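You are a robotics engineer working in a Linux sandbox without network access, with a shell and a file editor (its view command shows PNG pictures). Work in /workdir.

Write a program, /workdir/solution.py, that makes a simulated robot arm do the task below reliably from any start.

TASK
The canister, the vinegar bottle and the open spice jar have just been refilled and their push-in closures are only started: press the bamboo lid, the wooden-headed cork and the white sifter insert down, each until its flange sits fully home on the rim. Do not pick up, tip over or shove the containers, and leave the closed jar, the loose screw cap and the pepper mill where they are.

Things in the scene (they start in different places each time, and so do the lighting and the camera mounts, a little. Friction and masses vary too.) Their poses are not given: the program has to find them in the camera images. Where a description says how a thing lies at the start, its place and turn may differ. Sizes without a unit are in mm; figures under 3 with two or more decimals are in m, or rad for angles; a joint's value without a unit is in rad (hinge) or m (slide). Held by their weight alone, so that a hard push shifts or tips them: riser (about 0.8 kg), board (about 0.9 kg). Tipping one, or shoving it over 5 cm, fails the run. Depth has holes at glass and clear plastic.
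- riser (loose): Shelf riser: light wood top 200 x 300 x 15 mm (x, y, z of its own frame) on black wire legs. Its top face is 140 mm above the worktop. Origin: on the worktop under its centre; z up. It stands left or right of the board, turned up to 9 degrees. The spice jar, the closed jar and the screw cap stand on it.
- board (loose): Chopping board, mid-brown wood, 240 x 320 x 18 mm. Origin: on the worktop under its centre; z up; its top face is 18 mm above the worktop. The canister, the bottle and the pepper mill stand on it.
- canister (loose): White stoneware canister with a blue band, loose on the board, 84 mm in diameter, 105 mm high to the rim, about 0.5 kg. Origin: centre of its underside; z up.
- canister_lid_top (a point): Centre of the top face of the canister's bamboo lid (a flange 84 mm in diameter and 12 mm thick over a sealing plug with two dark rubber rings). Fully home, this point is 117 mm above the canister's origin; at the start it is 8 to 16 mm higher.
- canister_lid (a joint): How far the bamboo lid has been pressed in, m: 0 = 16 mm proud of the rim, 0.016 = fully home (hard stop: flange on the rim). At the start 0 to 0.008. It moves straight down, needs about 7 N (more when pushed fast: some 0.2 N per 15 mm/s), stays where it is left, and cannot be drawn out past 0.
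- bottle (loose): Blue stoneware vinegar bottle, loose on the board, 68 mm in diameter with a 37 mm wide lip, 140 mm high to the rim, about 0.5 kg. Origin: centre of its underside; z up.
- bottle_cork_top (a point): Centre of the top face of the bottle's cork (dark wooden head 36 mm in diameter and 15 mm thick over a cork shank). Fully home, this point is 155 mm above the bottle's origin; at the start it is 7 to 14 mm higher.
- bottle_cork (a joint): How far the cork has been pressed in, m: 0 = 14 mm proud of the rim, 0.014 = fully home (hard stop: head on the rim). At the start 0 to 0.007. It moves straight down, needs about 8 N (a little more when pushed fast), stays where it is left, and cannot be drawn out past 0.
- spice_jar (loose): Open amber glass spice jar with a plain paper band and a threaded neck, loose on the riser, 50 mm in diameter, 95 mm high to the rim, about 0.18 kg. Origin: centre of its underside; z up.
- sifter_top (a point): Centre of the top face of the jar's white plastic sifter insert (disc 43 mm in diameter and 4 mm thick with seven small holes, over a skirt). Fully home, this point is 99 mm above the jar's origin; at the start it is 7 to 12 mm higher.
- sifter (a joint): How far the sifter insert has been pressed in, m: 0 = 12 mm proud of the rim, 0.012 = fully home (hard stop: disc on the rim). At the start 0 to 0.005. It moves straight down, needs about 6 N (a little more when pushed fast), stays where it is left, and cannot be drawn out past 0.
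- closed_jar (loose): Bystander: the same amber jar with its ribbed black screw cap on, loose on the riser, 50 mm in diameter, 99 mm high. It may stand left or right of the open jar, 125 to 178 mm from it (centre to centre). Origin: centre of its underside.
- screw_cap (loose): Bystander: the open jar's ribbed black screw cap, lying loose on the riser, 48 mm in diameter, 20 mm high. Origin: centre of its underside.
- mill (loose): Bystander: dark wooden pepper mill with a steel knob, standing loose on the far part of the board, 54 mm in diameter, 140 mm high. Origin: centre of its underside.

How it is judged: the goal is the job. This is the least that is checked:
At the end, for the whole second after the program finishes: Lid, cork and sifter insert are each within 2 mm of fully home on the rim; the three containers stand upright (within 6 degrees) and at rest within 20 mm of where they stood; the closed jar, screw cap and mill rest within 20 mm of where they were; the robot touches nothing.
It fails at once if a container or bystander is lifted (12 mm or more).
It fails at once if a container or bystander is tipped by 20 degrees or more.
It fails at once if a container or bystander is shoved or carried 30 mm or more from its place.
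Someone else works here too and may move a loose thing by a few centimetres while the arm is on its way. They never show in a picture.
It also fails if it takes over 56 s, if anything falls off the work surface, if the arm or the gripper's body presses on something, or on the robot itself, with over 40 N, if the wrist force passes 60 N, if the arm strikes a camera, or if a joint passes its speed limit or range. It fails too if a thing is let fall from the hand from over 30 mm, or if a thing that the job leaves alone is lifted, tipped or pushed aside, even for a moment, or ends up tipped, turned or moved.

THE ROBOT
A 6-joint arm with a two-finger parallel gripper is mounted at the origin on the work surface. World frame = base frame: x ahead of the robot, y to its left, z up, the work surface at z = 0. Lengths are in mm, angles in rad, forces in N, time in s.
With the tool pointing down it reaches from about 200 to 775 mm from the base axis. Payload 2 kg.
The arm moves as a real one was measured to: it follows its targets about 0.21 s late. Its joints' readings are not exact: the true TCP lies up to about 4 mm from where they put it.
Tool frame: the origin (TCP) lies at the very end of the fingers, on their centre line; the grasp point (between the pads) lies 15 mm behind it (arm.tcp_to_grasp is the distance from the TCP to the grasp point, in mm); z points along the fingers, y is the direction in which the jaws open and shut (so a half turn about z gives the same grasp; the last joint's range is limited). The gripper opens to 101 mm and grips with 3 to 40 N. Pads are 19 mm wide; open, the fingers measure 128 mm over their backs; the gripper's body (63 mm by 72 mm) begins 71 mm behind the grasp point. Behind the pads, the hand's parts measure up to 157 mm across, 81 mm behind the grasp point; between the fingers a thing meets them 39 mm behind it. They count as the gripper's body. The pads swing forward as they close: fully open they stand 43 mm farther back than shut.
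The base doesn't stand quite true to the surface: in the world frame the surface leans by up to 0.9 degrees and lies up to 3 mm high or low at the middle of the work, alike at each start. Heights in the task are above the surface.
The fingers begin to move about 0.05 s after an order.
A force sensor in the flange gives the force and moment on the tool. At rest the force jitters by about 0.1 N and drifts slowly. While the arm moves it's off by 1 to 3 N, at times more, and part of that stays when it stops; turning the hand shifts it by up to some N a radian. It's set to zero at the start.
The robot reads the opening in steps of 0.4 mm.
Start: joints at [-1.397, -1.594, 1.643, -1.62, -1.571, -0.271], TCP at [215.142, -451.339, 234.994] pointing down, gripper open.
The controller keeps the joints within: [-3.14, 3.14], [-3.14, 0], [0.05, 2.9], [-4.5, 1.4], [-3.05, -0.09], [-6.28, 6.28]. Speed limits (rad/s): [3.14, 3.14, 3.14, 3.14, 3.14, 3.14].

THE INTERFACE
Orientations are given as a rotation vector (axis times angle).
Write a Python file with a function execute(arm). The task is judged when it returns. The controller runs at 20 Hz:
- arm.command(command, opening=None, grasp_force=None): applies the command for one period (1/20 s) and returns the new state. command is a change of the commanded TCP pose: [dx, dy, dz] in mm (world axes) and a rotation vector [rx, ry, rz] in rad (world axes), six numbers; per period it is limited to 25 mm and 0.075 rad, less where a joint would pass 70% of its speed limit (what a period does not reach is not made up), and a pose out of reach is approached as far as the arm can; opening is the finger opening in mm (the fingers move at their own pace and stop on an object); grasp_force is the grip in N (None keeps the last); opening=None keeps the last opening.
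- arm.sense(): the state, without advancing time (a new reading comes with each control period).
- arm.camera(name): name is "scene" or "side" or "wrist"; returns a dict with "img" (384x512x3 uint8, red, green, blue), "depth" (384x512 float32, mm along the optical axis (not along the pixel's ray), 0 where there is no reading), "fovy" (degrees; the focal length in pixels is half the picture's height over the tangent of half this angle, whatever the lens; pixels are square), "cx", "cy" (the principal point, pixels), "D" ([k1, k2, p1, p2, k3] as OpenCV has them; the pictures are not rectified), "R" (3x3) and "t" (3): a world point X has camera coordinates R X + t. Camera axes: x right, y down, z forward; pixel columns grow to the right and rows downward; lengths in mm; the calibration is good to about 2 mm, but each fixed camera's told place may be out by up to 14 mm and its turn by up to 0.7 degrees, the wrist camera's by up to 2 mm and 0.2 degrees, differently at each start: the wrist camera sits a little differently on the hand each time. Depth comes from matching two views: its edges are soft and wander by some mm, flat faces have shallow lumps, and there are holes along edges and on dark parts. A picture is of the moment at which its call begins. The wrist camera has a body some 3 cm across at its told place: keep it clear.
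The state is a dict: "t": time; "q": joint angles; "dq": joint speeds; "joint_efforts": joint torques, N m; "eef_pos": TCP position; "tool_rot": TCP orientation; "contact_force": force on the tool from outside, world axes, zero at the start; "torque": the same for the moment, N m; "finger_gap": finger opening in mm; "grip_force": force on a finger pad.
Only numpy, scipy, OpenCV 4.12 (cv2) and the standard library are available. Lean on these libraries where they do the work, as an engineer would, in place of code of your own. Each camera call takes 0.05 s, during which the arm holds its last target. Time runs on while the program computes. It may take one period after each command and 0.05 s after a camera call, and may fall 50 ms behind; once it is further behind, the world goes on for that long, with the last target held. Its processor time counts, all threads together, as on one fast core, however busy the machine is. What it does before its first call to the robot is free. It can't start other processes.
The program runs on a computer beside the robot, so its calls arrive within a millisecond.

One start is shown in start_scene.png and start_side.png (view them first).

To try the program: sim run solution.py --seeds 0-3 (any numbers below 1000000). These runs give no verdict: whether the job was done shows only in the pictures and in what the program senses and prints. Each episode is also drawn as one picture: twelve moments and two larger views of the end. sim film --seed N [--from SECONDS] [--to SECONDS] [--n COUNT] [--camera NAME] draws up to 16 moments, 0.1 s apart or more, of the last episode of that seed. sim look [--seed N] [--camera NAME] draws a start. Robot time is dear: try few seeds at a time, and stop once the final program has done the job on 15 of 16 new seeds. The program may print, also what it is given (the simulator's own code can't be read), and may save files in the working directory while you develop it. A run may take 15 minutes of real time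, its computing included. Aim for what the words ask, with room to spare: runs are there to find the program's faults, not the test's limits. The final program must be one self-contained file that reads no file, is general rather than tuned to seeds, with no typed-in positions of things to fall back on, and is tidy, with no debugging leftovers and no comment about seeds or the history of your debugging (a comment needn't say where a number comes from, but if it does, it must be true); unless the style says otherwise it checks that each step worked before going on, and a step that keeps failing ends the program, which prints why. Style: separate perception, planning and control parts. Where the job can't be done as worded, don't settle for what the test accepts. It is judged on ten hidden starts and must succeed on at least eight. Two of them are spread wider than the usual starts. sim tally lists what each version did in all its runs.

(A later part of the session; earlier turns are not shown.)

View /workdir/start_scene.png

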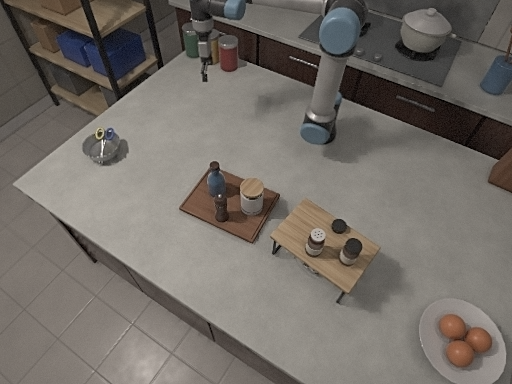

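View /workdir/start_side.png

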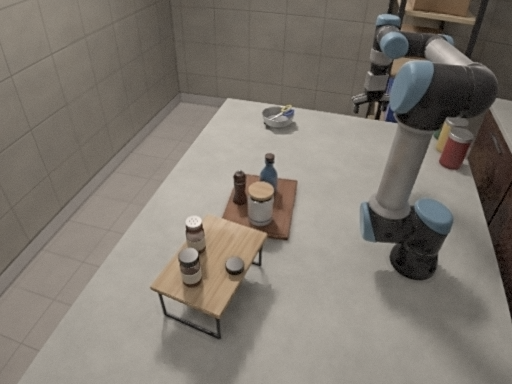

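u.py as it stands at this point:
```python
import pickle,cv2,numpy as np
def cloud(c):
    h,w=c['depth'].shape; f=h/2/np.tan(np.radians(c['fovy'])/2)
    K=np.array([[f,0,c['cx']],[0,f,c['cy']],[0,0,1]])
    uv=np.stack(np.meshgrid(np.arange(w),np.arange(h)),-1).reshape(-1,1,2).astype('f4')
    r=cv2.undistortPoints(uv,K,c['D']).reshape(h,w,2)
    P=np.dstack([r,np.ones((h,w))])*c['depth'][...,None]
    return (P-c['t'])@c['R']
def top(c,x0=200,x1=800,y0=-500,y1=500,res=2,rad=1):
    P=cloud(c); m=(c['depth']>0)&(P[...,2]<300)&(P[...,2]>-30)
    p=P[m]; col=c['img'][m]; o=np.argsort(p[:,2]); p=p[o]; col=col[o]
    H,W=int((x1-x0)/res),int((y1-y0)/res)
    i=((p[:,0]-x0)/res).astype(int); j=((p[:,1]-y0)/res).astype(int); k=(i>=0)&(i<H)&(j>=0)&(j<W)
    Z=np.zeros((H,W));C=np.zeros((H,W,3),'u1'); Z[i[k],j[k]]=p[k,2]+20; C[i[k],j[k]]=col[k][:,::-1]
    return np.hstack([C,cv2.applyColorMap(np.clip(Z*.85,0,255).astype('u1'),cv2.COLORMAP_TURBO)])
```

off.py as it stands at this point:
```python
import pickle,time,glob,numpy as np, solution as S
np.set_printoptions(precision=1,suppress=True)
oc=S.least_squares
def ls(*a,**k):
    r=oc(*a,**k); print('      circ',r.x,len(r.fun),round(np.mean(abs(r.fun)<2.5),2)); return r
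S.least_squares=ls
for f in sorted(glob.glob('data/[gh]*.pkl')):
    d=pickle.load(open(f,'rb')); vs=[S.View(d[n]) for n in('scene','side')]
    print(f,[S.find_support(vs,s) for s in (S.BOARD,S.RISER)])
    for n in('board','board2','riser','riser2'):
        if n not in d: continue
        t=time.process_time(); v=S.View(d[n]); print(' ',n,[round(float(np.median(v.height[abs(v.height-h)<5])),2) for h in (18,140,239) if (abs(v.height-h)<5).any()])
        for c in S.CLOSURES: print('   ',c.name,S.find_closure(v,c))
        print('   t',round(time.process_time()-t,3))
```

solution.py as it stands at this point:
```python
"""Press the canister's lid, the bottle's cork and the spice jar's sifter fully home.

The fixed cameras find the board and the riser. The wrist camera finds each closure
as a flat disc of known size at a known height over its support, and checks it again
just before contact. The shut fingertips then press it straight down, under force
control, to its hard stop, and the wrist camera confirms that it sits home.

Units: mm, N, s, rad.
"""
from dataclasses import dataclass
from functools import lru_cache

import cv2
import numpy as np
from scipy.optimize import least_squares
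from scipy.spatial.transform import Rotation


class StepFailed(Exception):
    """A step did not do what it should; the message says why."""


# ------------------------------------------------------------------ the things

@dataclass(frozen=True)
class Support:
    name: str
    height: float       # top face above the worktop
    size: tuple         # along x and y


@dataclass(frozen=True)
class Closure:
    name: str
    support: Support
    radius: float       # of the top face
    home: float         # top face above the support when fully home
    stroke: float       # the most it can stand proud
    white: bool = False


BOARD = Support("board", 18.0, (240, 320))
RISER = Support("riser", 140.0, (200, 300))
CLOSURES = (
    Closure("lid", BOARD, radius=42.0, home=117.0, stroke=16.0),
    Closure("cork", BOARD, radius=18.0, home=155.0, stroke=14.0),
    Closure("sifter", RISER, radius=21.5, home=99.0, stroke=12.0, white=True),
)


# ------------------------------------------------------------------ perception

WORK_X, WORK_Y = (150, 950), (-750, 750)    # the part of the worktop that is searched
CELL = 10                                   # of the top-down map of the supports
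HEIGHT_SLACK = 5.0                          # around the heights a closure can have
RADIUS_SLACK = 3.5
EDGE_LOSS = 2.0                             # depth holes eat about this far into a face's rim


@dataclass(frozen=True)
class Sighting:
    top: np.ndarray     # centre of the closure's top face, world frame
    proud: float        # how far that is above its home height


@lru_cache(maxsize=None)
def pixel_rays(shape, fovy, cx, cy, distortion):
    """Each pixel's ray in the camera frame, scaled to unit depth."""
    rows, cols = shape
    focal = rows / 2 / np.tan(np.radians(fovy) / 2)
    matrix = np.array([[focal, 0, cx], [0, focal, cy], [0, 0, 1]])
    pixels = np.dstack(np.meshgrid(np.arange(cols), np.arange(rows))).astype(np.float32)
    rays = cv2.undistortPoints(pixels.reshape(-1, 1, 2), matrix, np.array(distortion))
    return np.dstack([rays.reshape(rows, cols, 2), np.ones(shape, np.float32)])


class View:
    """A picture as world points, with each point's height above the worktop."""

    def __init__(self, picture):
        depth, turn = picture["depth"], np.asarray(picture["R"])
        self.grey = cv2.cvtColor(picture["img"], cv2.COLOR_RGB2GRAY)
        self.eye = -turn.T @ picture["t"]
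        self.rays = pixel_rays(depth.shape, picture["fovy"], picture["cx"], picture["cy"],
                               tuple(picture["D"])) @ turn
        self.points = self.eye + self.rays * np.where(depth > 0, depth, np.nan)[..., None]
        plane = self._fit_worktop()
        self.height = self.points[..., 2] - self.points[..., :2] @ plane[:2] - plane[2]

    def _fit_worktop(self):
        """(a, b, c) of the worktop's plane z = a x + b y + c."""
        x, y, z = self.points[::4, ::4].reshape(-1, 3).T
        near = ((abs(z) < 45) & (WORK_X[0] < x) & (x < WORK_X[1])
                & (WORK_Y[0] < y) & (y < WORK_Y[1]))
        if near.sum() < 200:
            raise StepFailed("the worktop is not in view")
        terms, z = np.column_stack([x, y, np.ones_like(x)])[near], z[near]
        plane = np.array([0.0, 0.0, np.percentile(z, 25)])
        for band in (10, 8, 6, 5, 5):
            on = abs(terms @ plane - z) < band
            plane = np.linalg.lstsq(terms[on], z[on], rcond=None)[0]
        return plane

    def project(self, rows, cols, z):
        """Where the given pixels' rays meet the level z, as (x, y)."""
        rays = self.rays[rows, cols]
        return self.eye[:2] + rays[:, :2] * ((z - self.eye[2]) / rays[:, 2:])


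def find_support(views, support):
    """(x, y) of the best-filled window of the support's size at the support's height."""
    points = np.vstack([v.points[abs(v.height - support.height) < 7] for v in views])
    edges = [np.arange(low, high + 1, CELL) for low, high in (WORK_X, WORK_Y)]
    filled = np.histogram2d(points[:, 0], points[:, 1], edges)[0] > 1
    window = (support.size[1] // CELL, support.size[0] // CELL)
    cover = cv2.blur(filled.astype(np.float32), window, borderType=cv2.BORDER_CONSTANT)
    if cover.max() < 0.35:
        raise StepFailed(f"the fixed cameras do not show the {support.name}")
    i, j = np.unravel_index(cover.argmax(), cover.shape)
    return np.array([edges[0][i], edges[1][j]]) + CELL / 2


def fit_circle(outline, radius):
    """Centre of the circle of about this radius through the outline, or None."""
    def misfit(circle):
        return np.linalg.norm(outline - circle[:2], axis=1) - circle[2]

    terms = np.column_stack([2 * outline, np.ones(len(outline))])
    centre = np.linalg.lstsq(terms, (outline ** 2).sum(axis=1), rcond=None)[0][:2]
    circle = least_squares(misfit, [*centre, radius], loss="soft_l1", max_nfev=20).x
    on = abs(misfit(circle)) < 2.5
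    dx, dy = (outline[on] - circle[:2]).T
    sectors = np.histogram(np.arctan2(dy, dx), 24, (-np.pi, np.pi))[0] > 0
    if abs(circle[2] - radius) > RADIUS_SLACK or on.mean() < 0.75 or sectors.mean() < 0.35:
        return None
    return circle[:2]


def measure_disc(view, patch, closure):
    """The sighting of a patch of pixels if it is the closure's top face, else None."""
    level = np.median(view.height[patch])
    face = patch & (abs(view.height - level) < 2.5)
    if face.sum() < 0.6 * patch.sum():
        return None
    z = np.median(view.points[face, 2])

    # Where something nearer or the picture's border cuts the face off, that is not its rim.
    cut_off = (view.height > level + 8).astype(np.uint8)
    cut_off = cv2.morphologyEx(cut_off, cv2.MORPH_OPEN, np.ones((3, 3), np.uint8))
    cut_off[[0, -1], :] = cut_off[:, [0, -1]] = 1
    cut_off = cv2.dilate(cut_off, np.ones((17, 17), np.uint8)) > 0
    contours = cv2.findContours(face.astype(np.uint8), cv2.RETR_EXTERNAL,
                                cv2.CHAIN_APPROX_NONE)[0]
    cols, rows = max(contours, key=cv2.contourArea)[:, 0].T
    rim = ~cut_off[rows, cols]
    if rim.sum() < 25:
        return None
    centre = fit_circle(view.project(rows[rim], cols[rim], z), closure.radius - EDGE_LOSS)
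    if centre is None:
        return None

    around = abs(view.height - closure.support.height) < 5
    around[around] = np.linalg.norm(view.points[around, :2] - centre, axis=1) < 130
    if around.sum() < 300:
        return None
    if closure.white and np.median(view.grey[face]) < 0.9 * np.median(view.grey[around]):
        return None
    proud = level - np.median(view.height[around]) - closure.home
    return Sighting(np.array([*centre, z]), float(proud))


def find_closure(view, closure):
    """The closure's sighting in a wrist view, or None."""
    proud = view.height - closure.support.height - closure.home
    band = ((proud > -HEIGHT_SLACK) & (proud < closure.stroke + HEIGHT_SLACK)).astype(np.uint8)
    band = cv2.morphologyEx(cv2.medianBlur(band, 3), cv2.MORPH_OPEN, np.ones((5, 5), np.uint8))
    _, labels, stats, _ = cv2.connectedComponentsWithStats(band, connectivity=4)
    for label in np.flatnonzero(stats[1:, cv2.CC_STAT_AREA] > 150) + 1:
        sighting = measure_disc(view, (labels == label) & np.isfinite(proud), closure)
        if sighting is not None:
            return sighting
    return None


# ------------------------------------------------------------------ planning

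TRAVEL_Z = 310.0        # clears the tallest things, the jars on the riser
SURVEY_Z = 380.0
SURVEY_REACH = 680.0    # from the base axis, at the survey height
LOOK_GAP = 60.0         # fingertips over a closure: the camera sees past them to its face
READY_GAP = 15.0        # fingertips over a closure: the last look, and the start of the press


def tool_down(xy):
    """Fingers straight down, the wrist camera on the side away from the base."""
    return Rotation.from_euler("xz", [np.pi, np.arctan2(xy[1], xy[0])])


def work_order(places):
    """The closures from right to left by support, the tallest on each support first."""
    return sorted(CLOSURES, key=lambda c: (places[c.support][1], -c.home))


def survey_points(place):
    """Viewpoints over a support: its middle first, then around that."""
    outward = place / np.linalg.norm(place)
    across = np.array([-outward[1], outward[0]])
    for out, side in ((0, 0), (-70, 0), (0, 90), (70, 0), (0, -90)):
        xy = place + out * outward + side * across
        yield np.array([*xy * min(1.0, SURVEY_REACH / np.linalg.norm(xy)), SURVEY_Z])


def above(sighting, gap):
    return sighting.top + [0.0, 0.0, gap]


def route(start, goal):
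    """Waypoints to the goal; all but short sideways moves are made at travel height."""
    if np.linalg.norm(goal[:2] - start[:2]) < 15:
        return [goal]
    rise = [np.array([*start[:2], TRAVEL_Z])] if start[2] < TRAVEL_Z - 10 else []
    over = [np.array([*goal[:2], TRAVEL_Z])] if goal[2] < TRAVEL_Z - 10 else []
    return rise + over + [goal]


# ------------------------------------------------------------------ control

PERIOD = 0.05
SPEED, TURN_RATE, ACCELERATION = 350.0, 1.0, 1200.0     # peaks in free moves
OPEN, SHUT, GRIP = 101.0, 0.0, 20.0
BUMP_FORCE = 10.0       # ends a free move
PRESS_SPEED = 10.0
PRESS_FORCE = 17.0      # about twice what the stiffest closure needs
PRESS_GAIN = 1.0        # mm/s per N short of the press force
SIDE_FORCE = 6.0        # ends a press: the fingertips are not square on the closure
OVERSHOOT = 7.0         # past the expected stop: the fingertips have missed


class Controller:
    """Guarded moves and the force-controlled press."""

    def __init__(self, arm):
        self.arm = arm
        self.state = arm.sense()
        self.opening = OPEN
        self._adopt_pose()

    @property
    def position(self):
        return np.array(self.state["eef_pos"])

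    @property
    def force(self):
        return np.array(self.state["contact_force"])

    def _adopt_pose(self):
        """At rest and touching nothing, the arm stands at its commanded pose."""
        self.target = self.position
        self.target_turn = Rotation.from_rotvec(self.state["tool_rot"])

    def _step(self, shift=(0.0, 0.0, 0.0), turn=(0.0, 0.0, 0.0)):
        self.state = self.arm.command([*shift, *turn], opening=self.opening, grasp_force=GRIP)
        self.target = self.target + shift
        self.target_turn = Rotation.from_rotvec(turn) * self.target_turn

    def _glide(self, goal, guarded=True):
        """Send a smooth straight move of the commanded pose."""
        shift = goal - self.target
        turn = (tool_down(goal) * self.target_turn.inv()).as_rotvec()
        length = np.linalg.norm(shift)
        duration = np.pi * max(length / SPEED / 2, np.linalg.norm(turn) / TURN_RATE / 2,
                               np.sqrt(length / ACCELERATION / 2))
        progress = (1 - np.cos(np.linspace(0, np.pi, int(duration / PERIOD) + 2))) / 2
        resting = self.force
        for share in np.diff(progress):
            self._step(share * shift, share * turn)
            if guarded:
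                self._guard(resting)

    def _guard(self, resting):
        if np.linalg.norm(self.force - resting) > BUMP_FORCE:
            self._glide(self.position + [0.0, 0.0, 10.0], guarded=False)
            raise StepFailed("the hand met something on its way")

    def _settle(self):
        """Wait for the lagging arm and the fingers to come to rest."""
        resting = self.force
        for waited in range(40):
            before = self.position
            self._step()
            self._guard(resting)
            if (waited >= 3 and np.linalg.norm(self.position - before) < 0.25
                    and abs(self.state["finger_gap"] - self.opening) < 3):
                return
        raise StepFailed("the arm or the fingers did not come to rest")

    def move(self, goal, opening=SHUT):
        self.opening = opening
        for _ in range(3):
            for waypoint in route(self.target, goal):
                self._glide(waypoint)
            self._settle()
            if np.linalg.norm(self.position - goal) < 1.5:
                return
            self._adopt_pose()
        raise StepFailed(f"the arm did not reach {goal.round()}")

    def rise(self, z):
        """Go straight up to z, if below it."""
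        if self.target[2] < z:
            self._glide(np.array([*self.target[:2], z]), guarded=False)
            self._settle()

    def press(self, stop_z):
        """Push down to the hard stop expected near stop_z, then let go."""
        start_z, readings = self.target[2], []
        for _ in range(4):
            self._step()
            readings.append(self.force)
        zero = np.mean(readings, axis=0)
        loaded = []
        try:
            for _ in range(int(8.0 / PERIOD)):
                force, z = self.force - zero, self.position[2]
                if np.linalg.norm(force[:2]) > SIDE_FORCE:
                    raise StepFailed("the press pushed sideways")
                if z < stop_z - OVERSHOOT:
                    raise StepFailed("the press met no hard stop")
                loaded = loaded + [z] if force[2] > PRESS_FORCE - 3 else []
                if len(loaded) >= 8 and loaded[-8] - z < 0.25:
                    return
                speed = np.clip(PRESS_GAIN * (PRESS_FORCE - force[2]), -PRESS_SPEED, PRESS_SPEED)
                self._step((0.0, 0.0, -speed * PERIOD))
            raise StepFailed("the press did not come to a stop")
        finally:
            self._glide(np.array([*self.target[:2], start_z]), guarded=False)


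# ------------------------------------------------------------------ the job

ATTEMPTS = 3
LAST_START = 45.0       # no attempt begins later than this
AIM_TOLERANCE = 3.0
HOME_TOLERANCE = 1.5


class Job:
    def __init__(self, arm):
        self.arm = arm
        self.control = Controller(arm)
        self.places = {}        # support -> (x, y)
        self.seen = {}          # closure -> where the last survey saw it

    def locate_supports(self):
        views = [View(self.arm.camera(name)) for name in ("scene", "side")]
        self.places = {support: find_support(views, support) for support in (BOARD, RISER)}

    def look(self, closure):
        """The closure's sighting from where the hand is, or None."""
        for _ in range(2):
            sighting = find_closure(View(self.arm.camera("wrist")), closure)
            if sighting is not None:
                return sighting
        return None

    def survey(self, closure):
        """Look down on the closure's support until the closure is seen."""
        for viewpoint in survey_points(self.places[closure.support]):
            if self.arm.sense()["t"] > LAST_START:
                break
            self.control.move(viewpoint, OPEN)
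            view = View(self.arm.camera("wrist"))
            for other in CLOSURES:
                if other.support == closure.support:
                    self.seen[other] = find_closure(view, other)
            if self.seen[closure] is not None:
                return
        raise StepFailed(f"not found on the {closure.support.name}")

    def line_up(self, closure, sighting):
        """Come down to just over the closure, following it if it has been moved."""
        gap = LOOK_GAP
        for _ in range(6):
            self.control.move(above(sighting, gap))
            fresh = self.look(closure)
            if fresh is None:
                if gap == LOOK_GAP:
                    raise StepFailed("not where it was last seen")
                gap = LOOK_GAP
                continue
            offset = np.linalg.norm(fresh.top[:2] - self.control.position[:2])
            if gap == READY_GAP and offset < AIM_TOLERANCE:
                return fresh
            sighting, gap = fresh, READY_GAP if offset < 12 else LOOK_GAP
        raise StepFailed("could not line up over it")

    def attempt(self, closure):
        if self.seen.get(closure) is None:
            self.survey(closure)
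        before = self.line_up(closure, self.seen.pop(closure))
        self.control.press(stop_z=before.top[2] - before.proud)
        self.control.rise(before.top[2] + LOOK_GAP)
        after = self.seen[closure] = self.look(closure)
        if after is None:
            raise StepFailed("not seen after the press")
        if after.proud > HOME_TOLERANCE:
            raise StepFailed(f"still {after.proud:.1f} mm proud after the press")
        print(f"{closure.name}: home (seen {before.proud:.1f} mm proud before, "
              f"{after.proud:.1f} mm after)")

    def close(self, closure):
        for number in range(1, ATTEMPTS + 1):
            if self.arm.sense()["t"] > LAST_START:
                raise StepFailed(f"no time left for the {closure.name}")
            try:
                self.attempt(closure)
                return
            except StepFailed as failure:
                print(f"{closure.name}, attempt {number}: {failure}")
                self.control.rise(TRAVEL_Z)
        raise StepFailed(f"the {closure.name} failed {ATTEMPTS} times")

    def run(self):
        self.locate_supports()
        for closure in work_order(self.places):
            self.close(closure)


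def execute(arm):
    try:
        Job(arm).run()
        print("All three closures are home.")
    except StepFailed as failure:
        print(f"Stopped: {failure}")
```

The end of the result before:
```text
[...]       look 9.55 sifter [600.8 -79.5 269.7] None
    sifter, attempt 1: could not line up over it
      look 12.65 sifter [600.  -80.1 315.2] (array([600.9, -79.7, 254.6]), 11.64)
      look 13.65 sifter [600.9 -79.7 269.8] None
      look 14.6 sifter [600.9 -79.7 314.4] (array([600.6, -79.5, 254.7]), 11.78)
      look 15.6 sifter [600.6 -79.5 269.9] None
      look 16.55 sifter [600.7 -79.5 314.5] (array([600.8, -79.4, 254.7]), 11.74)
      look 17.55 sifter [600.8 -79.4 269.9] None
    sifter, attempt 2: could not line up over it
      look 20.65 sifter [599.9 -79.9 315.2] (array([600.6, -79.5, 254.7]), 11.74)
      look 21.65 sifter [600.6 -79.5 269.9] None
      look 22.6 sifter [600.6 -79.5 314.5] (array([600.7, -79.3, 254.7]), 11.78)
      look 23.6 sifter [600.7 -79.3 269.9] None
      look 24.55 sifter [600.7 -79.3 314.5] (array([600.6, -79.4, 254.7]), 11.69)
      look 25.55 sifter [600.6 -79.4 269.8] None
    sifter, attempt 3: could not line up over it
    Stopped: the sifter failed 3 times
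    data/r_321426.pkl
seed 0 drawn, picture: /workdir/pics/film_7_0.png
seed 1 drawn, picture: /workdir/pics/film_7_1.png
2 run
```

```bash
cd /workdir; cat > tr.py <<'E'
import pickle,sys,numpy as np
np.set_printoptions(precision=2,suppress=True)
log,pics=pickle.load(open(sys.argv[1],'rb'))
for c,s in log:
    if float(sys.argv[2])<=s['t']<=float(sys.argv[3]) and round(s['t']*20)%int(sys.argv[4])==0: print('%.2f %.2f'%(s['t'],c[2]),s['eef_pos'],s['contact_force'],s['torque'],s['finger_gap'],round(s['grip_force'],1))
E
python3 tr.py data/r_278440.pkl 5.7 10.8 2; echo; python3 tr.py data/r_278440.pkl 14.2 20 2;  python3 - <<'E'
from u import *
ims=[]
for f,ids in(('278440',(3,4,7)),('321426',(2,3,4))):
    log,pics=pickle.load(open(f'data/r_{f}.pkl','rb'))
    P=[pics[i][2] for i in ids]
    ims.append(np.hstack([p['img'][...,::-1] for p in P]))
    ims.append(np.hstack([cv2.applyColorMap((cloud(p)[...,2]*3%256).astype('u1'),cv2.COLORMAP_TURBO)*(p['depth']>0)[...,None].astype('u1') for p in P]))
cv2.imwrite('v.png',np.vstack(ims))
E
```

View /workdir/v.png

```text
5.80 0.00 [ 480.12 -239.85  206.62] [-4.1  -0.47  0.02] [-0.01  0.14  0.01] -0.0 0.0
5.90 0.00 [ 480.1  -239.81  206.51] [-4.08 -0.53  0.21] [-0.    0.14  0.03] -0.0 0.0
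6.00 -0.50 [ 480.12 -239.87  206.47] [-3.71 -0.43  0.4 ] [-0.01  0.12  0.02] -0.0 0.0
6.10 -0.50 [ 480.11 -239.87  206.04] [-3.97 -0.08  0.28] [-0.    0.14  0.04] -0.0 0.0
6.20 -0.50 [ 480.11 -239.82  205.3 ] [-4.01 -0.42  0.29] [0.01 0.14 0.03] -0.0 0.0
6.30 -0.50 [ 480.11 -239.8   204.41] [-4.32 -0.71  0.05] [-0.01  0.14  0.02] -0.0 0.0
6.40 -0.50 [ 480.11 -239.83  203.45] [-4.09 -0.53 -0.07] [-0.01  0.14  0.04] -0.0 0.0
6.50 -0.50 [ 480.13 -239.84  202.5 ] [-4.3  -0.34  0.17] [-0.    0.12  0.03] -0.0 0.0
6.60 -0.50 [ 480.14 -239.86  201.54] [-4.2  -0.64  0.24] [0.   0.15 0.03] -0.0 0.0
6.70 -0.50 [ 480.11 -239.85  200.5 ] [-3.7  -0.29  0.42] [-0.    0.14  0.02] -0.0 0.0
6.80 -0.50 [ 480.13 -239.82  199.48] [-4.37 -0.35  0.27] [0.01 0.14 0.03] -0.0 0.0
6.90 -0.50 [ 480.12 -239.84  198.48] [-4.57 -0.44  0.82] [-0.    0.14  0.03] -0.0 0.0
7.00 -0.50 [ 480.08 -239.85  197.46] [-4.34 -0.01  0.28] [-0.01  0.14  0.03] -0.0 0.0
7.10 -0.50 [ 480.11 -239.85  196.5 ] [-4.24 -0.04  0.38] [-0.    0.15  0.03] -0.0 0.0
7.20 -0.50 [ 480.1  -239.82  195.46] [-4.27 -0.09  0.17] [-0.    0.14  0.03] -0.0 0.0
7.30 -0.50 [ 480.12 -239.84  194.5 ] [-4.04 -0.37  0.01] [-0.    0.14  0.03] -0.0 0.0
7.40 -0.50 [ 480.1  -239.84  193.48] [-4.09 -0.48  0.49] [-0.    0.14  0.03] -0.0 0.0
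7.50 -0.50 [ 480.09 -239.85  192.5 ] [-3.92 -0.64  0.24] [-0.02  0.13  0.03] -0.0 0.0
7.60 -0.50 [ 480.15 -239.93  191.6 ] [-5.19  0.33  7.09] [0.2  0.56 0.02] 0.0 3.5
7.70 -0.44 [ 480.29 -240.    191.08] [-5.5   0.77  8.15] [0.29 0.69 0.01] 0.0 4.1
7.80 -0.45 [ 480.26 -240.03  190.15] [-5.2   1.04  8.19] [0.27 0.7  0.02] 0.0 4.1
7.90 -0.44 [ 480.28 -240.05  189.23] [-5.54  0.97  8.39] [0.26 0.71 0.02] 0.0 4.1
8.00 -0.44 [ 480.28 -240.06  188.35] [-5.76  0.54  8.34] [0.26 0.72 0.02] 0.0 4.1
8.10 -0.45 [ 480.26 -240.05  187.41] [-5.31  0.88  8.6 ] [0.24 0.72 0.02] 0.0 4.1
8.20 -0.43 [ 480.28 -240.07  186.58] [-5.74  0.52  8.39] [0.24 0.74 0.02] 0.0 4.1
8.30 -0.42 [ 480.27 -240.08  185.69] [-5.5   0.3   8.37] [0.22 0.75 0.01] 0.0 4.1
8.40 -0.40 [ 480.27 -240.03  184.8 ] [-5.94  0.07  8.69] [0.22 0.77 0.02] 0.0 4.1
8.50 -0.41 [ 480.27 -240.09  183.99] [-5.66  0.44  8.45] [0.21 0.77 0.  ] 0.0 4.1
8.60 -0.44 [ 480.27 -240.07  183.12] [-5.81  0.12  8.35] [0.19 0.77 0.02] 0.0 4.1
8.70 -0.45 [ 480.24 -240.07  182.27] [-5.89  0.05  8.45] [0.18 0.8  0.01] 0.0 4.1
8.80 -0.44 [ 480.24 -240.07  181.41] [-5.72  0.23  8.28] [0.17 0.79 0.03] 0.0 4.1
8.90 -0.45 [ 480.25 -240.04  180.5 ] [-6.12  0.09  8.18] [0.16 0.81 0.  ] 0.0 4.1
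9.00 -0.44 [ 480.25 -240.1   179.65] [-6.37 -0.01 10.25] [0.19 0.9  0.02] 0.0 5.0
9.10 -0.18 [ 480.38 -240.2   179.15] [-7.43  0.99 16.14] [0.44 1.21 0.01] 0.0 7.9
9.20 0.07 [ 480.53 -240.34  178.83] [-7.82  1.26 20.31] [0.6  1.46 0.03] 0.0 10.1
9.30 0.24 [ 480.59 -240.4   178.65] [-8.1   1.54 22.3 ] [0.68 1.56 0.01] 0.0 11.0
9.40 0.24 [ 480.62 -240.37  178.72] [-7.8   1.38 20.7 ] [0.63 1.47 0.03] 0.0 10.2
9.50 0.09 [ 480.48 -240.34  178.75] [-7.62  1.01 16.72] [0.49 1.28 0.02] 0.0 8.3
9.60 3.97 [ 480.35 -240.19  178.82] [-6.24  0.17 10.62] [0.27 0.96 0.01] 0.0 5.0
9.70 6.36 [ 480.04 -239.83  180.32] [-4.02 -0.69 -0.75] [-0.02  0.14  0.03] 0.0 0.0
9.80 3.97 [ 480.05 -239.79  186.77] [-4.14 -0.3  -0.37] [-0.01  0.13  0.04] -0.0 0.0
9.90 1.36 [ 480.22 -239.93  195.57] [-4.95 -0.03 -0.29] [-0.01  0.15  0.03] -0.0 0.0
10.00 5.98 [ 480.22 -239.91  202.39] [-4.21  0.03 -0.87] [-0.01  0.13  0.03] -0.0 0.0
10.10 7.81 [ 480.13 -239.84  209.69] [-3.51 -0.37 -0.6 ] [0.01 0.13 0.04] -0.0 0.0
10.20 5.98 [ 480.2  -239.89  220.5 ] [-4.59  0.19 -1.2 ] [-0.01  0.15  0.02] -0.0 0.0
10.30 1.36 [ 480.31 -240.01  233.01] [-3.93 -1.02  0.57] [-0.02  0.13  0.03] -0.0 0.0
10.40 0.00 [ 480.37 -240.04  242.83] [-4.58  0.07  0.49] [-0.    0.15  0.03] -0.0 0.0
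10.50 0.00 [ 480.25 -239.99  247.85] [-3.95 -0.44  0.49] [-0.01  0.16  0.03] -0.0 0.0
10.60 0.00 [ 480.18 -239.89  250.01] [-3.72 -0.52  0.14] [-0.02  0.14  0.02] -0.0 0.0
10.70 0.00 [ 480.14 -239.86  250.9 ] [-3.64 -0.56  0.02] [-0.01  0.14  0.03] -0.0 0.0

14.20 0.00 [ 490.13 -128.09  167.56] [-5.26 -0.87  0.28] [-0.01  0.17  0.04] -0.0 0.0
14.30 0.00 [ 490.13 -128.05  167.49] [-5.3  -0.85  0.38] [-0.02  0.18  0.03] -0.0 0.0
14.40 -0.50 [ 490.12 -128.11  167.46] [-5.26 -1.05  0.19] [-0.02  0.18  0.03] -0.0 0.0
14.50 -0.50 [ 490.13 -128.1   167.25] [-5.38 -0.76  0.52] [-0.02  0.19  0.03] -0.0 0.0
14.60 -0.50 [ 490.15 -128.07  166.68] [-5.36 -0.82  0.41] [-0.02  0.17  0.04] -0.0 0.0
14.70 -0.50 [ 490.13 -128.06  165.83] [-5.2  -1.2   0.19] [-0.03  0.17  0.04] -0.0 0.0
14.80 -0.50 [ 490.14 -128.07  164.9 ] [-5.34 -1.24  0.27] [-0.03  0.17  0.04] -0.0 0.0
14.90 -0.50 [ 490.14 -128.08  163.95] [-5.51 -1.45  0.12] [-0.03  0.17  0.04] -0.0 0.0
15.00 -0.50 [ 490.11 -128.07  162.94] [-5.44 -1.32  0.01] [-0.02  0.18  0.04] -0.0 0.0
15.10 -0.50 [ 490.12 -128.06  161.93] [-5.22 -0.79  0.57] [-0.02  0.19  0.03] -0.0 0.0
15.20 -0.50 [ 490.14 -128.09  160.97] [-5.47 -1.53  0.36] [-0.03  0.17  0.03] -0.0 0.0
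15.30 -0.50 [ 490.13 -128.08  159.95] [-5.28 -1.39  0.17] [-0.04  0.18  0.03] -0.0 0.0
15.40 -0.50 [ 490.15 -128.1   158.99] [-5.3  -1.4   0.37] [-0.04  0.17  0.03] -0.0 0.0
15.50 -0.50 [ 490.16 -128.08  157.97] [-5.19 -1.58  0.34] [-0.04  0.19  0.04] -0.0 0.0
15.60 -0.50 [ 490.12 -128.11  156.95] [-5.05 -1.87  0.38] [-0.04  0.18  0.05] -0.0 0.0
15.70 -0.50 [ 490.13 -128.09  155.97] [-5.03 -1.17  0.33] [-0.03  0.17  0.04] -0.0 0.0
15.80 -0.50 [ 490.15 -128.09  154.97] [-5.03 -0.92  0.04] [-0.02  0.18  0.04] -0.0 0.0
15.90 -0.50 [ 490.15 -128.03  153.95] [-5.03 -1.04  0.05] [-0.01  0.18  0.05] -0.0 0.0
16.00 -0.50 [ 490.14 -128.09  152.97] [-5.14 -0.93  0.45] [-0.02  0.18  0.04] -0.0 0.0
16.10 -0.50 [ 490.24 -128.14  152.23] [-7.22  0.16  7.6 ] [0.3  1.01 0.02] 0.0 3.5
16.20 -0.50 [ 490.21 -128.15  151.37] [-7.66 -0.28  7.05] [0.27 1.04 0.01] 0.0 3.6
16.30 -0.50 [ 490.21 -128.17  150.39] [-7.61 -0.45  7.25] [0.26 1.04 0.02] 0.0 3.6
16.40 -0.49 [ 490.22 -128.17  149.39] [-8.41 -0.52  7.52] [0.24 1.07 0.02] 0.0 3.6
16.50 -0.50 [ 490.22 -128.18  148.41] [-7.66 -0.1   7.3 ] [0.22 1.07 0.03] 0.0 3.6
16.60 -0.50 [ 490.2  -128.19  147.41] [-7.85 -0.42  7.52] [0.19 1.08 0.03] 0.0 3.6
16.70 -0.50 [ 490.21 -128.2   146.43] [-8.08 -0.09  7.22] [0.19 1.09 0.03] 0.0 3.6
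16.80 -0.50 [ 490.23 -128.21  145.43] [-7.67 -0.23  7.43] [0.16 1.11 0.03] 0.0 3.6
16.90 -0.50 [ 490.22 -128.22  144.46] [-7.34 -0.36  7.41] [0.15 1.11 0.02] 0.0 3.6
17.00 -0.50 [ 490.2  -128.22  143.44] [-7.87 -0.85  7.42] [0.12 1.11 0.03] 0.0 3.6
17.10 -0.49 [ 490.18 -128.27  142.41] [-7.58 -0.4   7.81] [0.12 1.13 0.02] 0.0 3.6
17.20 -0.48 [ 490.18 -128.21  141.41] [-7.8  -0.97  7.39] [0.1  1.15 0.03] 0.0 3.6
17.30 -0.50 [ 490.21 -128.29  140.5 ] [-8.89 -0.68  9.65] [0.12 1.35 0.01] 0.0 4.9
17.40 -0.10 [ 490.39 -128.39  140.  ] [-11.73   0.8   20.3 ] [0.63 2.36 0.02] 0.0 10.0
17.50 3.24 [ 490.64 -128.45  139.79] [-11.86   0.95  23.55] [0.74 2.4  0.01] 0.0 11.7
17.60 5.72 [ 490.34 -128.24  140.49] [-5.21 -1.44 -1.03] [-0.05  0.16  0.04] 0.0 0.0
17.70 4.85 [ 490.05 -128.03  145.32] [-6.21 -1.1  -0.69] [-0.02  0.18  0.04] -0.0 0.0
17.80 1.14 [ 490.24 -128.13  153.71] [-4.89 -1.18  0.55] [-0.03  0.16  0.04] -0.0 0.0
17.90 4.06 [ 490.32 -128.17  161.01] [-4.94 -0.43 -0.38] [-0.04  0.17  0.03] -0.0 0.0
18.00 8.87 [ 490.15 -128.1   167.06] [-5.74 -0.46 -0.83] [-0.03  0.17  0.05] -0.0 0.0
18.10 12.32 [ 490.15 -128.09  176.84] [-6.11 -1.57 -1.08] [-0.04  0.2   0.02] -0.0 0.0
18.20 13.91 [ 490.35 -128.22  192.97] [-6.05 -2.8  -2.18] [-0.03  0.19  0.04] -0.0 0.0
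18.30 13.37 [ 490.7  -128.42  214.78] [-3.99 -1.47 -0.2 ] [-0.04  0.17  0.03] -0.0 0.0
18.40 10.80 [ 491.02 -128.6   239.76] [-5.01 -0.52  0.18] [-0.03  0.17  0.04] -0.0 0.0
18.50 6.59 [ 491.15 -128.67  264.46] [-5.97 -1.72 -0.36] [-0.04  0.18  0.04] -0.0 0.0
18.60 1.37 [ 491.04 -128.6   285.1 ] [-6.66 -0.08  0.37] [-0.03  0.18  0.04] -0.0 0.0
18.70 0.00 [ 490.77 -128.47  298.76] [-4.64 -1.54  0.26] [-0.05  0.17  0.03] -0.0 0.0
18.80 0.00 [ 490.47 -128.3   305.42] [-5.26 -0.39  0.24] [-0.03  0.18  0.04] -0.0 0.0
18.90 0.00 [ 490.27 -128.15  308.19] [-4.86 -1.3  -0.28] [-0.04  0.18  0.03] -0.0 0.0
19.00 0.00 [ 490.2  -128.16  309.34] [-5.18 -1.92 -0.32] [-0.02  0.16  0.04] -0.0 0.0
19.10 0.88 [ 490.16 -128.1   309.75] [-4.78 -1.44 -0.33] [-0.04  0.17  0.03] -0.0 0.0
19.20 4.17 [ 490.34 -128.59  310.34] [-5.44 -1.05 -0.21] [0.02 0.18 0.04] 11.328 0.0
19.30 6.64 [ 491.91 -131.97  313.55] [-6.62 -0.45 -0.59] [0.07 0.23 0.04] 24.072 0.0
19.40 7.79 [ 495.68 -140.03  321.14] [-5.61 -1.05 -2.13] [0.07 0.22 0.04] 36.816 0.0
19.50 7.40 [ 501.58 -152.49  332.67] [-5.13 -0.25 -0.19] [0.04 0.2  0.03] 49.56 0.0
19.60 5.54 [ 508.55 -167.42  346.31] [-4.23 -0.12 -1.04] [-0.01  0.18  0.04] 62.303999999999995 0.0
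19.70 2.59 [ 515.24 -182.09  359.63] [-4.65 -1.49 -0.45] [-0.06  0.15  0.03] 74.694 0.0
19.80 0.00 [ 520.32 -193.58  369.81] [-5.17 -0.68  0.11] [-0.1   0.12  0.02] 86.73 0.0
19.90 0.00 [ 523.07 -200.21  375.55] [-5.7  -1.38  0.23] [-0.08  0.12  0.04] 95.934 0.0
20.00 0.00 [ 524.26 -203.08  378.23] [-4.34 -0.55  0.05] [-0.03  0.14  0.03] 100.89 0.0
```

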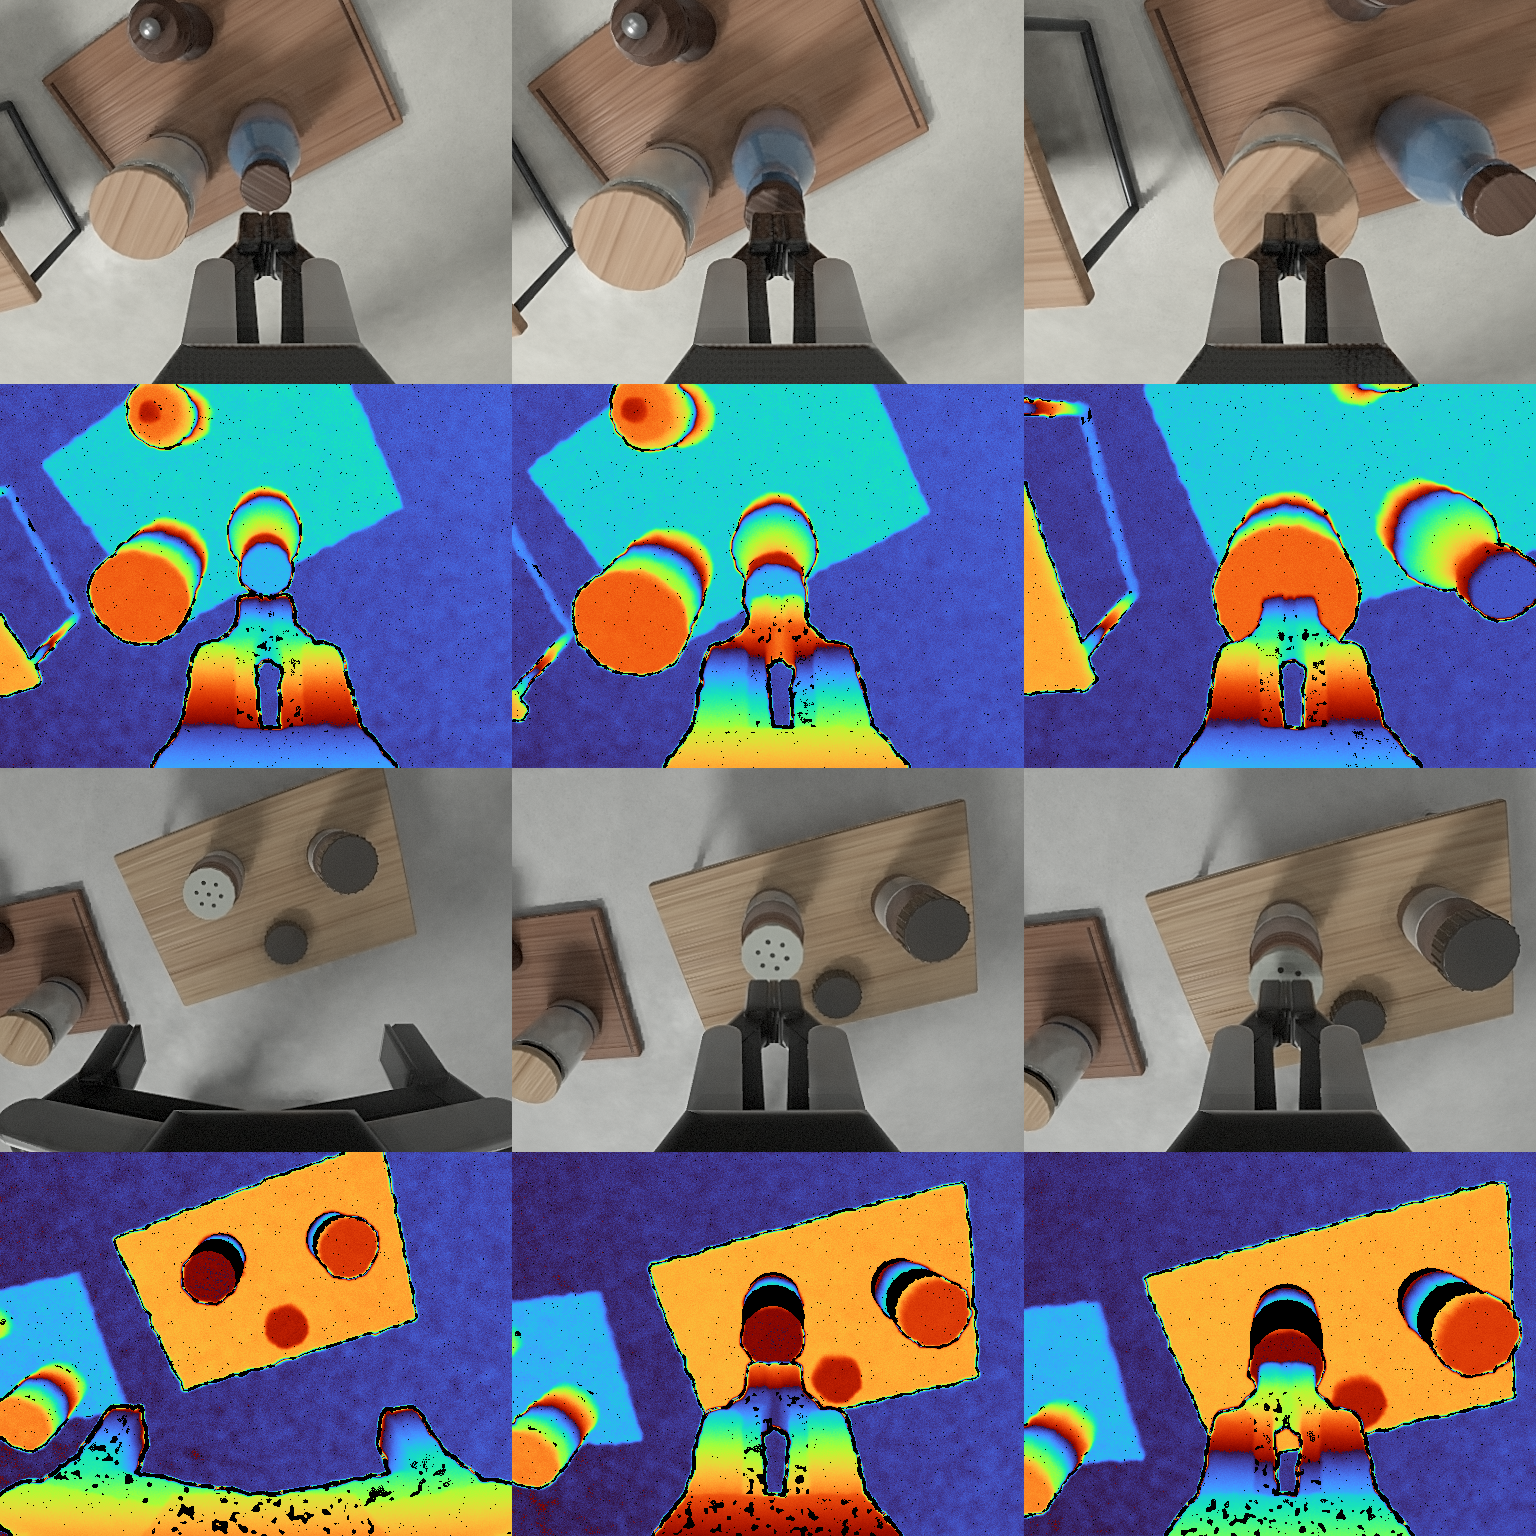

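```bash
cd /workdir; python3 - <<'E'
s=open('solution.py').read()
def R(a,b):
    global s
    assert s.count(a)==1,a
    s=s.replace(a,b)
R("""    proud: float        # how far that is above its home height
""","""    proud: float        # how far that is above its home height
    brightness: float   # of the face, relative to the support around it
""")
R("""EDGE_LOSS = 2.0                             # depth holes eat about this far into a face's rim
""","""EDGE_LOSS = 2.0                             # depth holes eat about this far into a face's rim
WHITE = 0.8                                 # least brightness of a white face
FOLLOW_RANGE = 60.0                         # under half the distance between the two jars
""")
R("""    level = np.median(view.height[patch])
    face = patch & (abs(view.height - level) < 2.5)
    if face.sum() < 0.6 * patch.sum():
        return None
    z = np.median(view.points[face, 2])
""","""    face = patch & (abs(view.height - np.percentile(view.height[patch], 70)) < 2.5)
    if face.sum() < 0.4 * patch.sum():
        return None
    level, z = np.median(view.height[face]), np.median(view.points[face, 2])
""")
R("""    if closure.white and np.median(view.grey[face]) < 0.9 * np.median(view.grey[around]):
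        return None
""","")
R("""    return Sighting(np.array([*centre, z]), float(proud))


def find_closure(view, closure):
    \"\"\"The closure's sighting in a wrist view, or None.\"\"\"
""","""    brightness = np.percentile(view.grey[face], 75) / max(np.median(view.grey[around]), 1.0)
    return Sighting(np.array([*centre, z]), float(proud), float(brightness))


def find_discs(view, closure):
    \"\"\"Sightings of all faces in a wrist view that have the closure's size and height.\"\"\"
""")
R("""    for label in np.flatnonzero(stats[1:, cv2.CC_STAT_AREA] > 150) + 1:
        sighting = measure_disc(view, (labels == label) & np.isfinite(proud), closure)
        if sighting is not None:
            return sighting
    return None
""","""    large = np.flatnonzero(stats[1:, cv2.CC_STAT_AREA] > 150) + 1
    discs = [measure_disc(view, (labels == i) & np.isfinite(proud), closure) for i in large]
    return [disc for disc in discs if disc is not None]


def identify(view, closure):
    \"\"\"The closure's sighting, or None. Brightness tells the sifter from the black cap.\"\"\"
    discs = [d for d in find_discs(view, closure) if d.brightness > WHITE or not closure.white]
    return max(discs, key=lambda d: d.brightness, default=None)


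def follow(view, closure, last):
    \"\"\"The closure's sighting near the last one, or None. The hand's shadow does no harm here.\"\"\"
    def distance(disc):
        return np.linalg.norm(disc.top[:2] - last.top[:2])

    discs = [d for d in find_discs(view, closure) if distance(d) < FOLLOW_RANGE]
    return min(discs, key=distance, default=None)
""")
R("READY_GAP = 15.0 ","READY_GAP = 20.0 ")
R("""PRESS_SPEED = 10.0
PRESS_FORCE = 17.0      # about twice what the stiffest closure needs
PRESS_GAIN = 1.0        # mm/s per N short of the press force
SIDE_FORCE = 6.0        # ends a press: the fingertips are not square on the closure
""","""PRESS_FORCE = 16.0      # about twice what the stiffest closure needs
PRESS_GAIN = 0.8        # mm/s downward per N short of the press force
SIDE_GAIN = 0.4         # mm/s per N with which the pressing hand gives way sideways
SIDE_FORCE = 8.0        # ends a press: the fingertips are not square on the closure
""")
R("""                speed = np.clip(PRESS_GAIN * (PRESS_FORCE - force[2]), -PRESS_SPEED, PRESS_SPEED)
                self._step((0.0, 0.0, -speed * PERIOD))
""","""                give = SIDE_GAIN * force[:2] if force[2] > 3 else (0.0, 0.0)
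                self._step(PERIOD * np.array([*give, PRESS_GAIN * (force[2] - PRESS_FORCE)]))
""")
R("int(8.0 / PERIOD)","int(9.0 / PERIOD)")
R("HOME_TOLERANCE = 1.5","HOME_TOLERANCE = 2.0    # for the camera's check; it is the hard stop that sets the depth")
a=s.index("    def look(self, closure):"); b=s.index("    def close(self, closure):")
s=s[:a]+'''    def survey(self, closure):
        """Look down on the closure's support until the closure is seen."""
        for viewpoint in survey_points(self.places[closure.support]):
            if self.arm.sense()["t"] > LAST_START:
                break
            self.control.move(viewpoint, OPEN)
            view = View(self.arm.camera("wrist"))
            for other in CLOSURES:
                if other.support == closure.support:
                    self.seen[other] = identify(view, other)
            if self.seen[closure] is not None:
                return
        raise StepFailed(f"not found on the {closure.support.name}")

    def look(self, closure):
        """Renew the closure's sighting from where the hand is; None if it does not show."""
        for _ in range(2):
            sighting = follow(View(self.arm.camera("wrist")), closure, self.seen[closure])
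            if sighting is not None:
                self.seen[closure] = sighting
                return sighting
        return None

    def line_up(self, closure):
        """Come down to just over the closure, following it if it has been moved."""
        gap = LOOK_GAP
        for _ in range(6):
            self.control.move(above(self.seen[closure], gap))
            sighting = self.look(closure)
            if sighting is None:
                if gap == LOOK_GAP:
                    break
                gap = LOOK_GAP
                continue
            offset = np.linalg.norm(sighting.top[:2] - self.control.position[:2])
            if gap == READY_GAP and offset < AIM_TOLERANCE:
                return sighting
            gap = READY_GAP if offset < 12 else LOOK_GAP
        self.seen[closure] = None
        raise StepFailed("could not line up over it")

    def attempt(self, closure):
        if self.seen.get(closure) is None:
            self.survey(closure)
        before = self.line_up(closure)
        self.control.press(stop_z=before.top[2] - before.proud)
        self.control.rise(before.top[2] + LOOK_GAP)
        after = self.look(closure)
        if after is None:
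            raise StepFailed("not seen after the press")
        if after.proud > HOME_TOLERANCE:
            raise StepFailed(f"still {after.proud:.1f} mm proud after the press")
        print(f"{closure.name}: home (seen {before.proud:.1f} mm proud before, "
              f"{after.proud:.1f} mm after)")

'''+s[b:]
R("# closure -> where the last survey saw it","# closure -> its latest sighting")
open('solution.py','w').write(s)
E
cat > off.py <<'E'
import pickle,time,glob,sys,numpy as np, solution as S
np.set_printoptions(precision=1,suppress=True)
for f in sorted(glob.glob('data/h*.pkl')):
    d=pickle.load(open(f,'rb'))
    for n in('board','board2','riser','riser2'):
        v=S.View(d[n]); print(f,n,[(c.name,x.top,round(x.proud,1),round(x.brightness,2)) for c in S.CLOSURES for x in S.find_discs(v,c)])
for f in sorted(glob.glob('data/r*.pkl')):
    for n,st,p in pickle.load(open(f,'rb'))[1][2:10]:
        v=S.View(p); print(f,round(st['eef_pos'][2]),[(c.name,x.top,round(x.proud,1),round(x.brightness,2)) for c in S.CLOSURES for x in S.find_discs(v,c)])
E
python3 off.py | sed 's/array//g'
```

```text
data/h2.pkl board [('lid', ([594.3, 276.2, 153.6]), 13.4, 1.56), ('cork', ([523.8, 102.2, 186.6]), 8.0, 0.81)]
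data/h2.pkl board2 [('lid', ([594.8, 275.2, 153.1]), 13.5, 1.56), ('cork', ([522.8, 102.2, 186.5]), 8.4, 0.7)]
data/h2.pkl riser [('cork', ([525.1,  92.9, 188.2]), 8.1, 0.84), ('sifter', ([ 612. , -238.7,  256.7]), 9.6, 1.26), ('sifter', ([ 622. , -104.9,  245.8]), -0.5, 0.47)]
data/h2.pkl riser2 [('cork', ([525.3,  93. , 187.8]), 8.1, 0.82), ('sifter', ([ 611.1, -239.5,  256.4]), 9.6, 1.24), ('sifter', ([ 622.1, -105.1,  245.3]), -0.7, 0.47)]
data/h3.pkl board [('lid', ([ 591.7, -257.1,  150.1]), 11.0, 1.57), ('cork', ([ 632.9, -146.4,  187. ]), 10.8, 0.72), ('sifter', ([547.3, 166.3, 239.7]), 0.3, 0.47)]
data/h3.pkl board2 [('lid', ([ 590.9, -257.7,  150.2]), 11.0, 1.54), ('cork', ([ 633.1, -146.9,  187.5]), 11.1, 0.74)]
data/h3.pkl riser [('sifter', ([542.9, 286.1, 248.6]), 9.7, 1.34), ('sifter', ([544.7, 171.2, 239.6]), 0.3, 0.46)]
data/h3.pkl riser2 [('sifter', ([542.6, 285.6, 248.5]), 9.4, 1.31), ('sifter', ([545.1, 170.7, 239.6]), 0.2, 0.47)]
data/h4.pkl board [('lid', ([ 460.2, -230.9,  152.1]), 14.0, 1.7), ('cork', ([ 530.8, -120.8,  182.8]), 7.5, 0.9)]
data/h4.pkl board2 [('lid', ([ 459.3, -231. ,  152.2]), 13.9, 1.68), ('cork', ([ 530. , -122.1,  182.8]), 7.3, 0.91)]
data/h4.pkl riser [('cork', ([ 528.9, -115. ,  180.6]), 7.6, 0.8), ('sifter', ([583.8, 249.3, 247.5]), 9.6, 1.8), ('sifter', ([581.3, 104.8, 238.4]), 0.1, 0.55)]
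data/h4.pkl riser2 [('sifter', ([583.9, 248.8, 247.7]), 9.7, 1.7), ('sifter', ([581.2, 104.8, 238.5]), 0.1, 0.55)]
data/r_278440.pkl 380 [('lid', ([ 490.9, -128.6,  152.8]), 11.5, 1.56), ('cork', ([ 482.2, -237.6,  190.8]), 11.0, 0.94)]
data/r_278440.pkl 251 [('lid', ([ 489.7, -129.8,  152.9]), 11.6, 1.56), ('cork', ([ 480. , -239.7,  191.5]), 11.3, 0.98)]
data/r_278440.pkl 207 [('lid', ([ 489.3, -130.3,  152.9]), 11.6, 1.55), ('cork', ([ 479.5, -239.6,  191.5]), 11.4, 0.8)]
data/r_278440.pkl 251 [('lid', ([ 489.4, -129.5,  153. ]), 11.6, 1.57), ('cork', ([ 480. , -239.8,  179.1]), -1.0, 1.0)]
data/r_278440.pkl 213 [('lid', ([ 490.1, -128. ,  152.4]), 11.6, 1.58), ('cork', ([ 480.1, -237.4,  178.4]), -0.9, 0.95)]
data/r_278440.pkl 168 [('lid', ([ 490.4, -128.3,  152.3]), 11.6, 1.54), ('cork', ([ 479.9, -237.6,  178.3]), -0.9, 0.98)]
data/r_278440.pkl 380 [('lid', ([ 491.1, -128.6,  140.7]), -0.6, 1.55), ('cork', ([ 481.8, -238.1,  178.5]), -1.4, 0.9)]
data/r_278440.pkl 201 [('lid', ([ 490.5, -128.3,  140.3]), -0.5, 1.58), ('cork', ([ 480.2, -237.5,  178.4]), -0.9, 0.93)]
data/r_321426.pkl 380 [('lid', ([441.2, 242.3, 148.6]), 11.1, 1.82), ('sifter', ([ 598.4, -195.4,  244.1]), 0.1, 0.59), ('sifter', ([600.3, -79.9, 255.1]), 11.8, 1.3)]
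data/r_321426.pkl 315 [('lid', ([442.5, 243.6, 148.6]), 11.2, 1.81), ('sifter', ([ 597.6, -194.6,  243.6]), 0.0, 0.57), ('sifter', ([600.4, -79.5, 254.7]), 11.8, 1.29)]
data/r_321426.pkl 270 [('lid', ([440.6, 240.9, 148.4]), 11.0, 1.97), ('sifter', ([ 598. , -194.6,  243.5]), -0.1, 0.55), ('sifter', ([599.9, -79.9, 254.7]), 11.8, 1.14)]
data/r_321426.pkl 270 [('lid', ([441.8, 244.1, 148.4]), 11.0, 1.96), ('sifter', ([ 598. , -194.7,  243.5]), 0.0, 0.54), ('sifter', ([598.7, -79.5, 254.8]), 11.9, 1.13)]
data/r_321426.pkl 314 [('lid', ([442.4, 243.2, 148.4]), 11.0, 1.82), ('sifter', ([ 597.8, -194.8,  243.5]), -0.0, 0.57), ('sifter', ([600.6, -79.5, 254.7]), 11.8, 1.29)]
data/r_321426.pkl 270 [('lid', ([441.5, 242.7, 148.7]), 11.3, 1.96), ('sifter', ([ 598.1, -194.5,  243.5]), -0.1, 0.55), ('sifter', ([598.4, -79.5, 254.7]), 11.8, 1.14)]
data/r_321426.pkl 270 [('lid', ([441.2, 242.3, 148.3]), 10.8, 1.96), ('sifter', ([ 598. , -194.8,  243.5]), 0.0, 0.55), ('sifter', ([599.4, -79.7, 254.8]), 11.9, 1.13)]
data/r_321426.pkl 314 [('lid', ([442.2, 242.7, 148.5]), 11.1, 1.81), ('sifter', ([ 597.9, -194.6,  243.5]), 0.0, 0.57), ('sifter', ([600.7, -79.4, 254.6]), 11.7, 1.29)]
```

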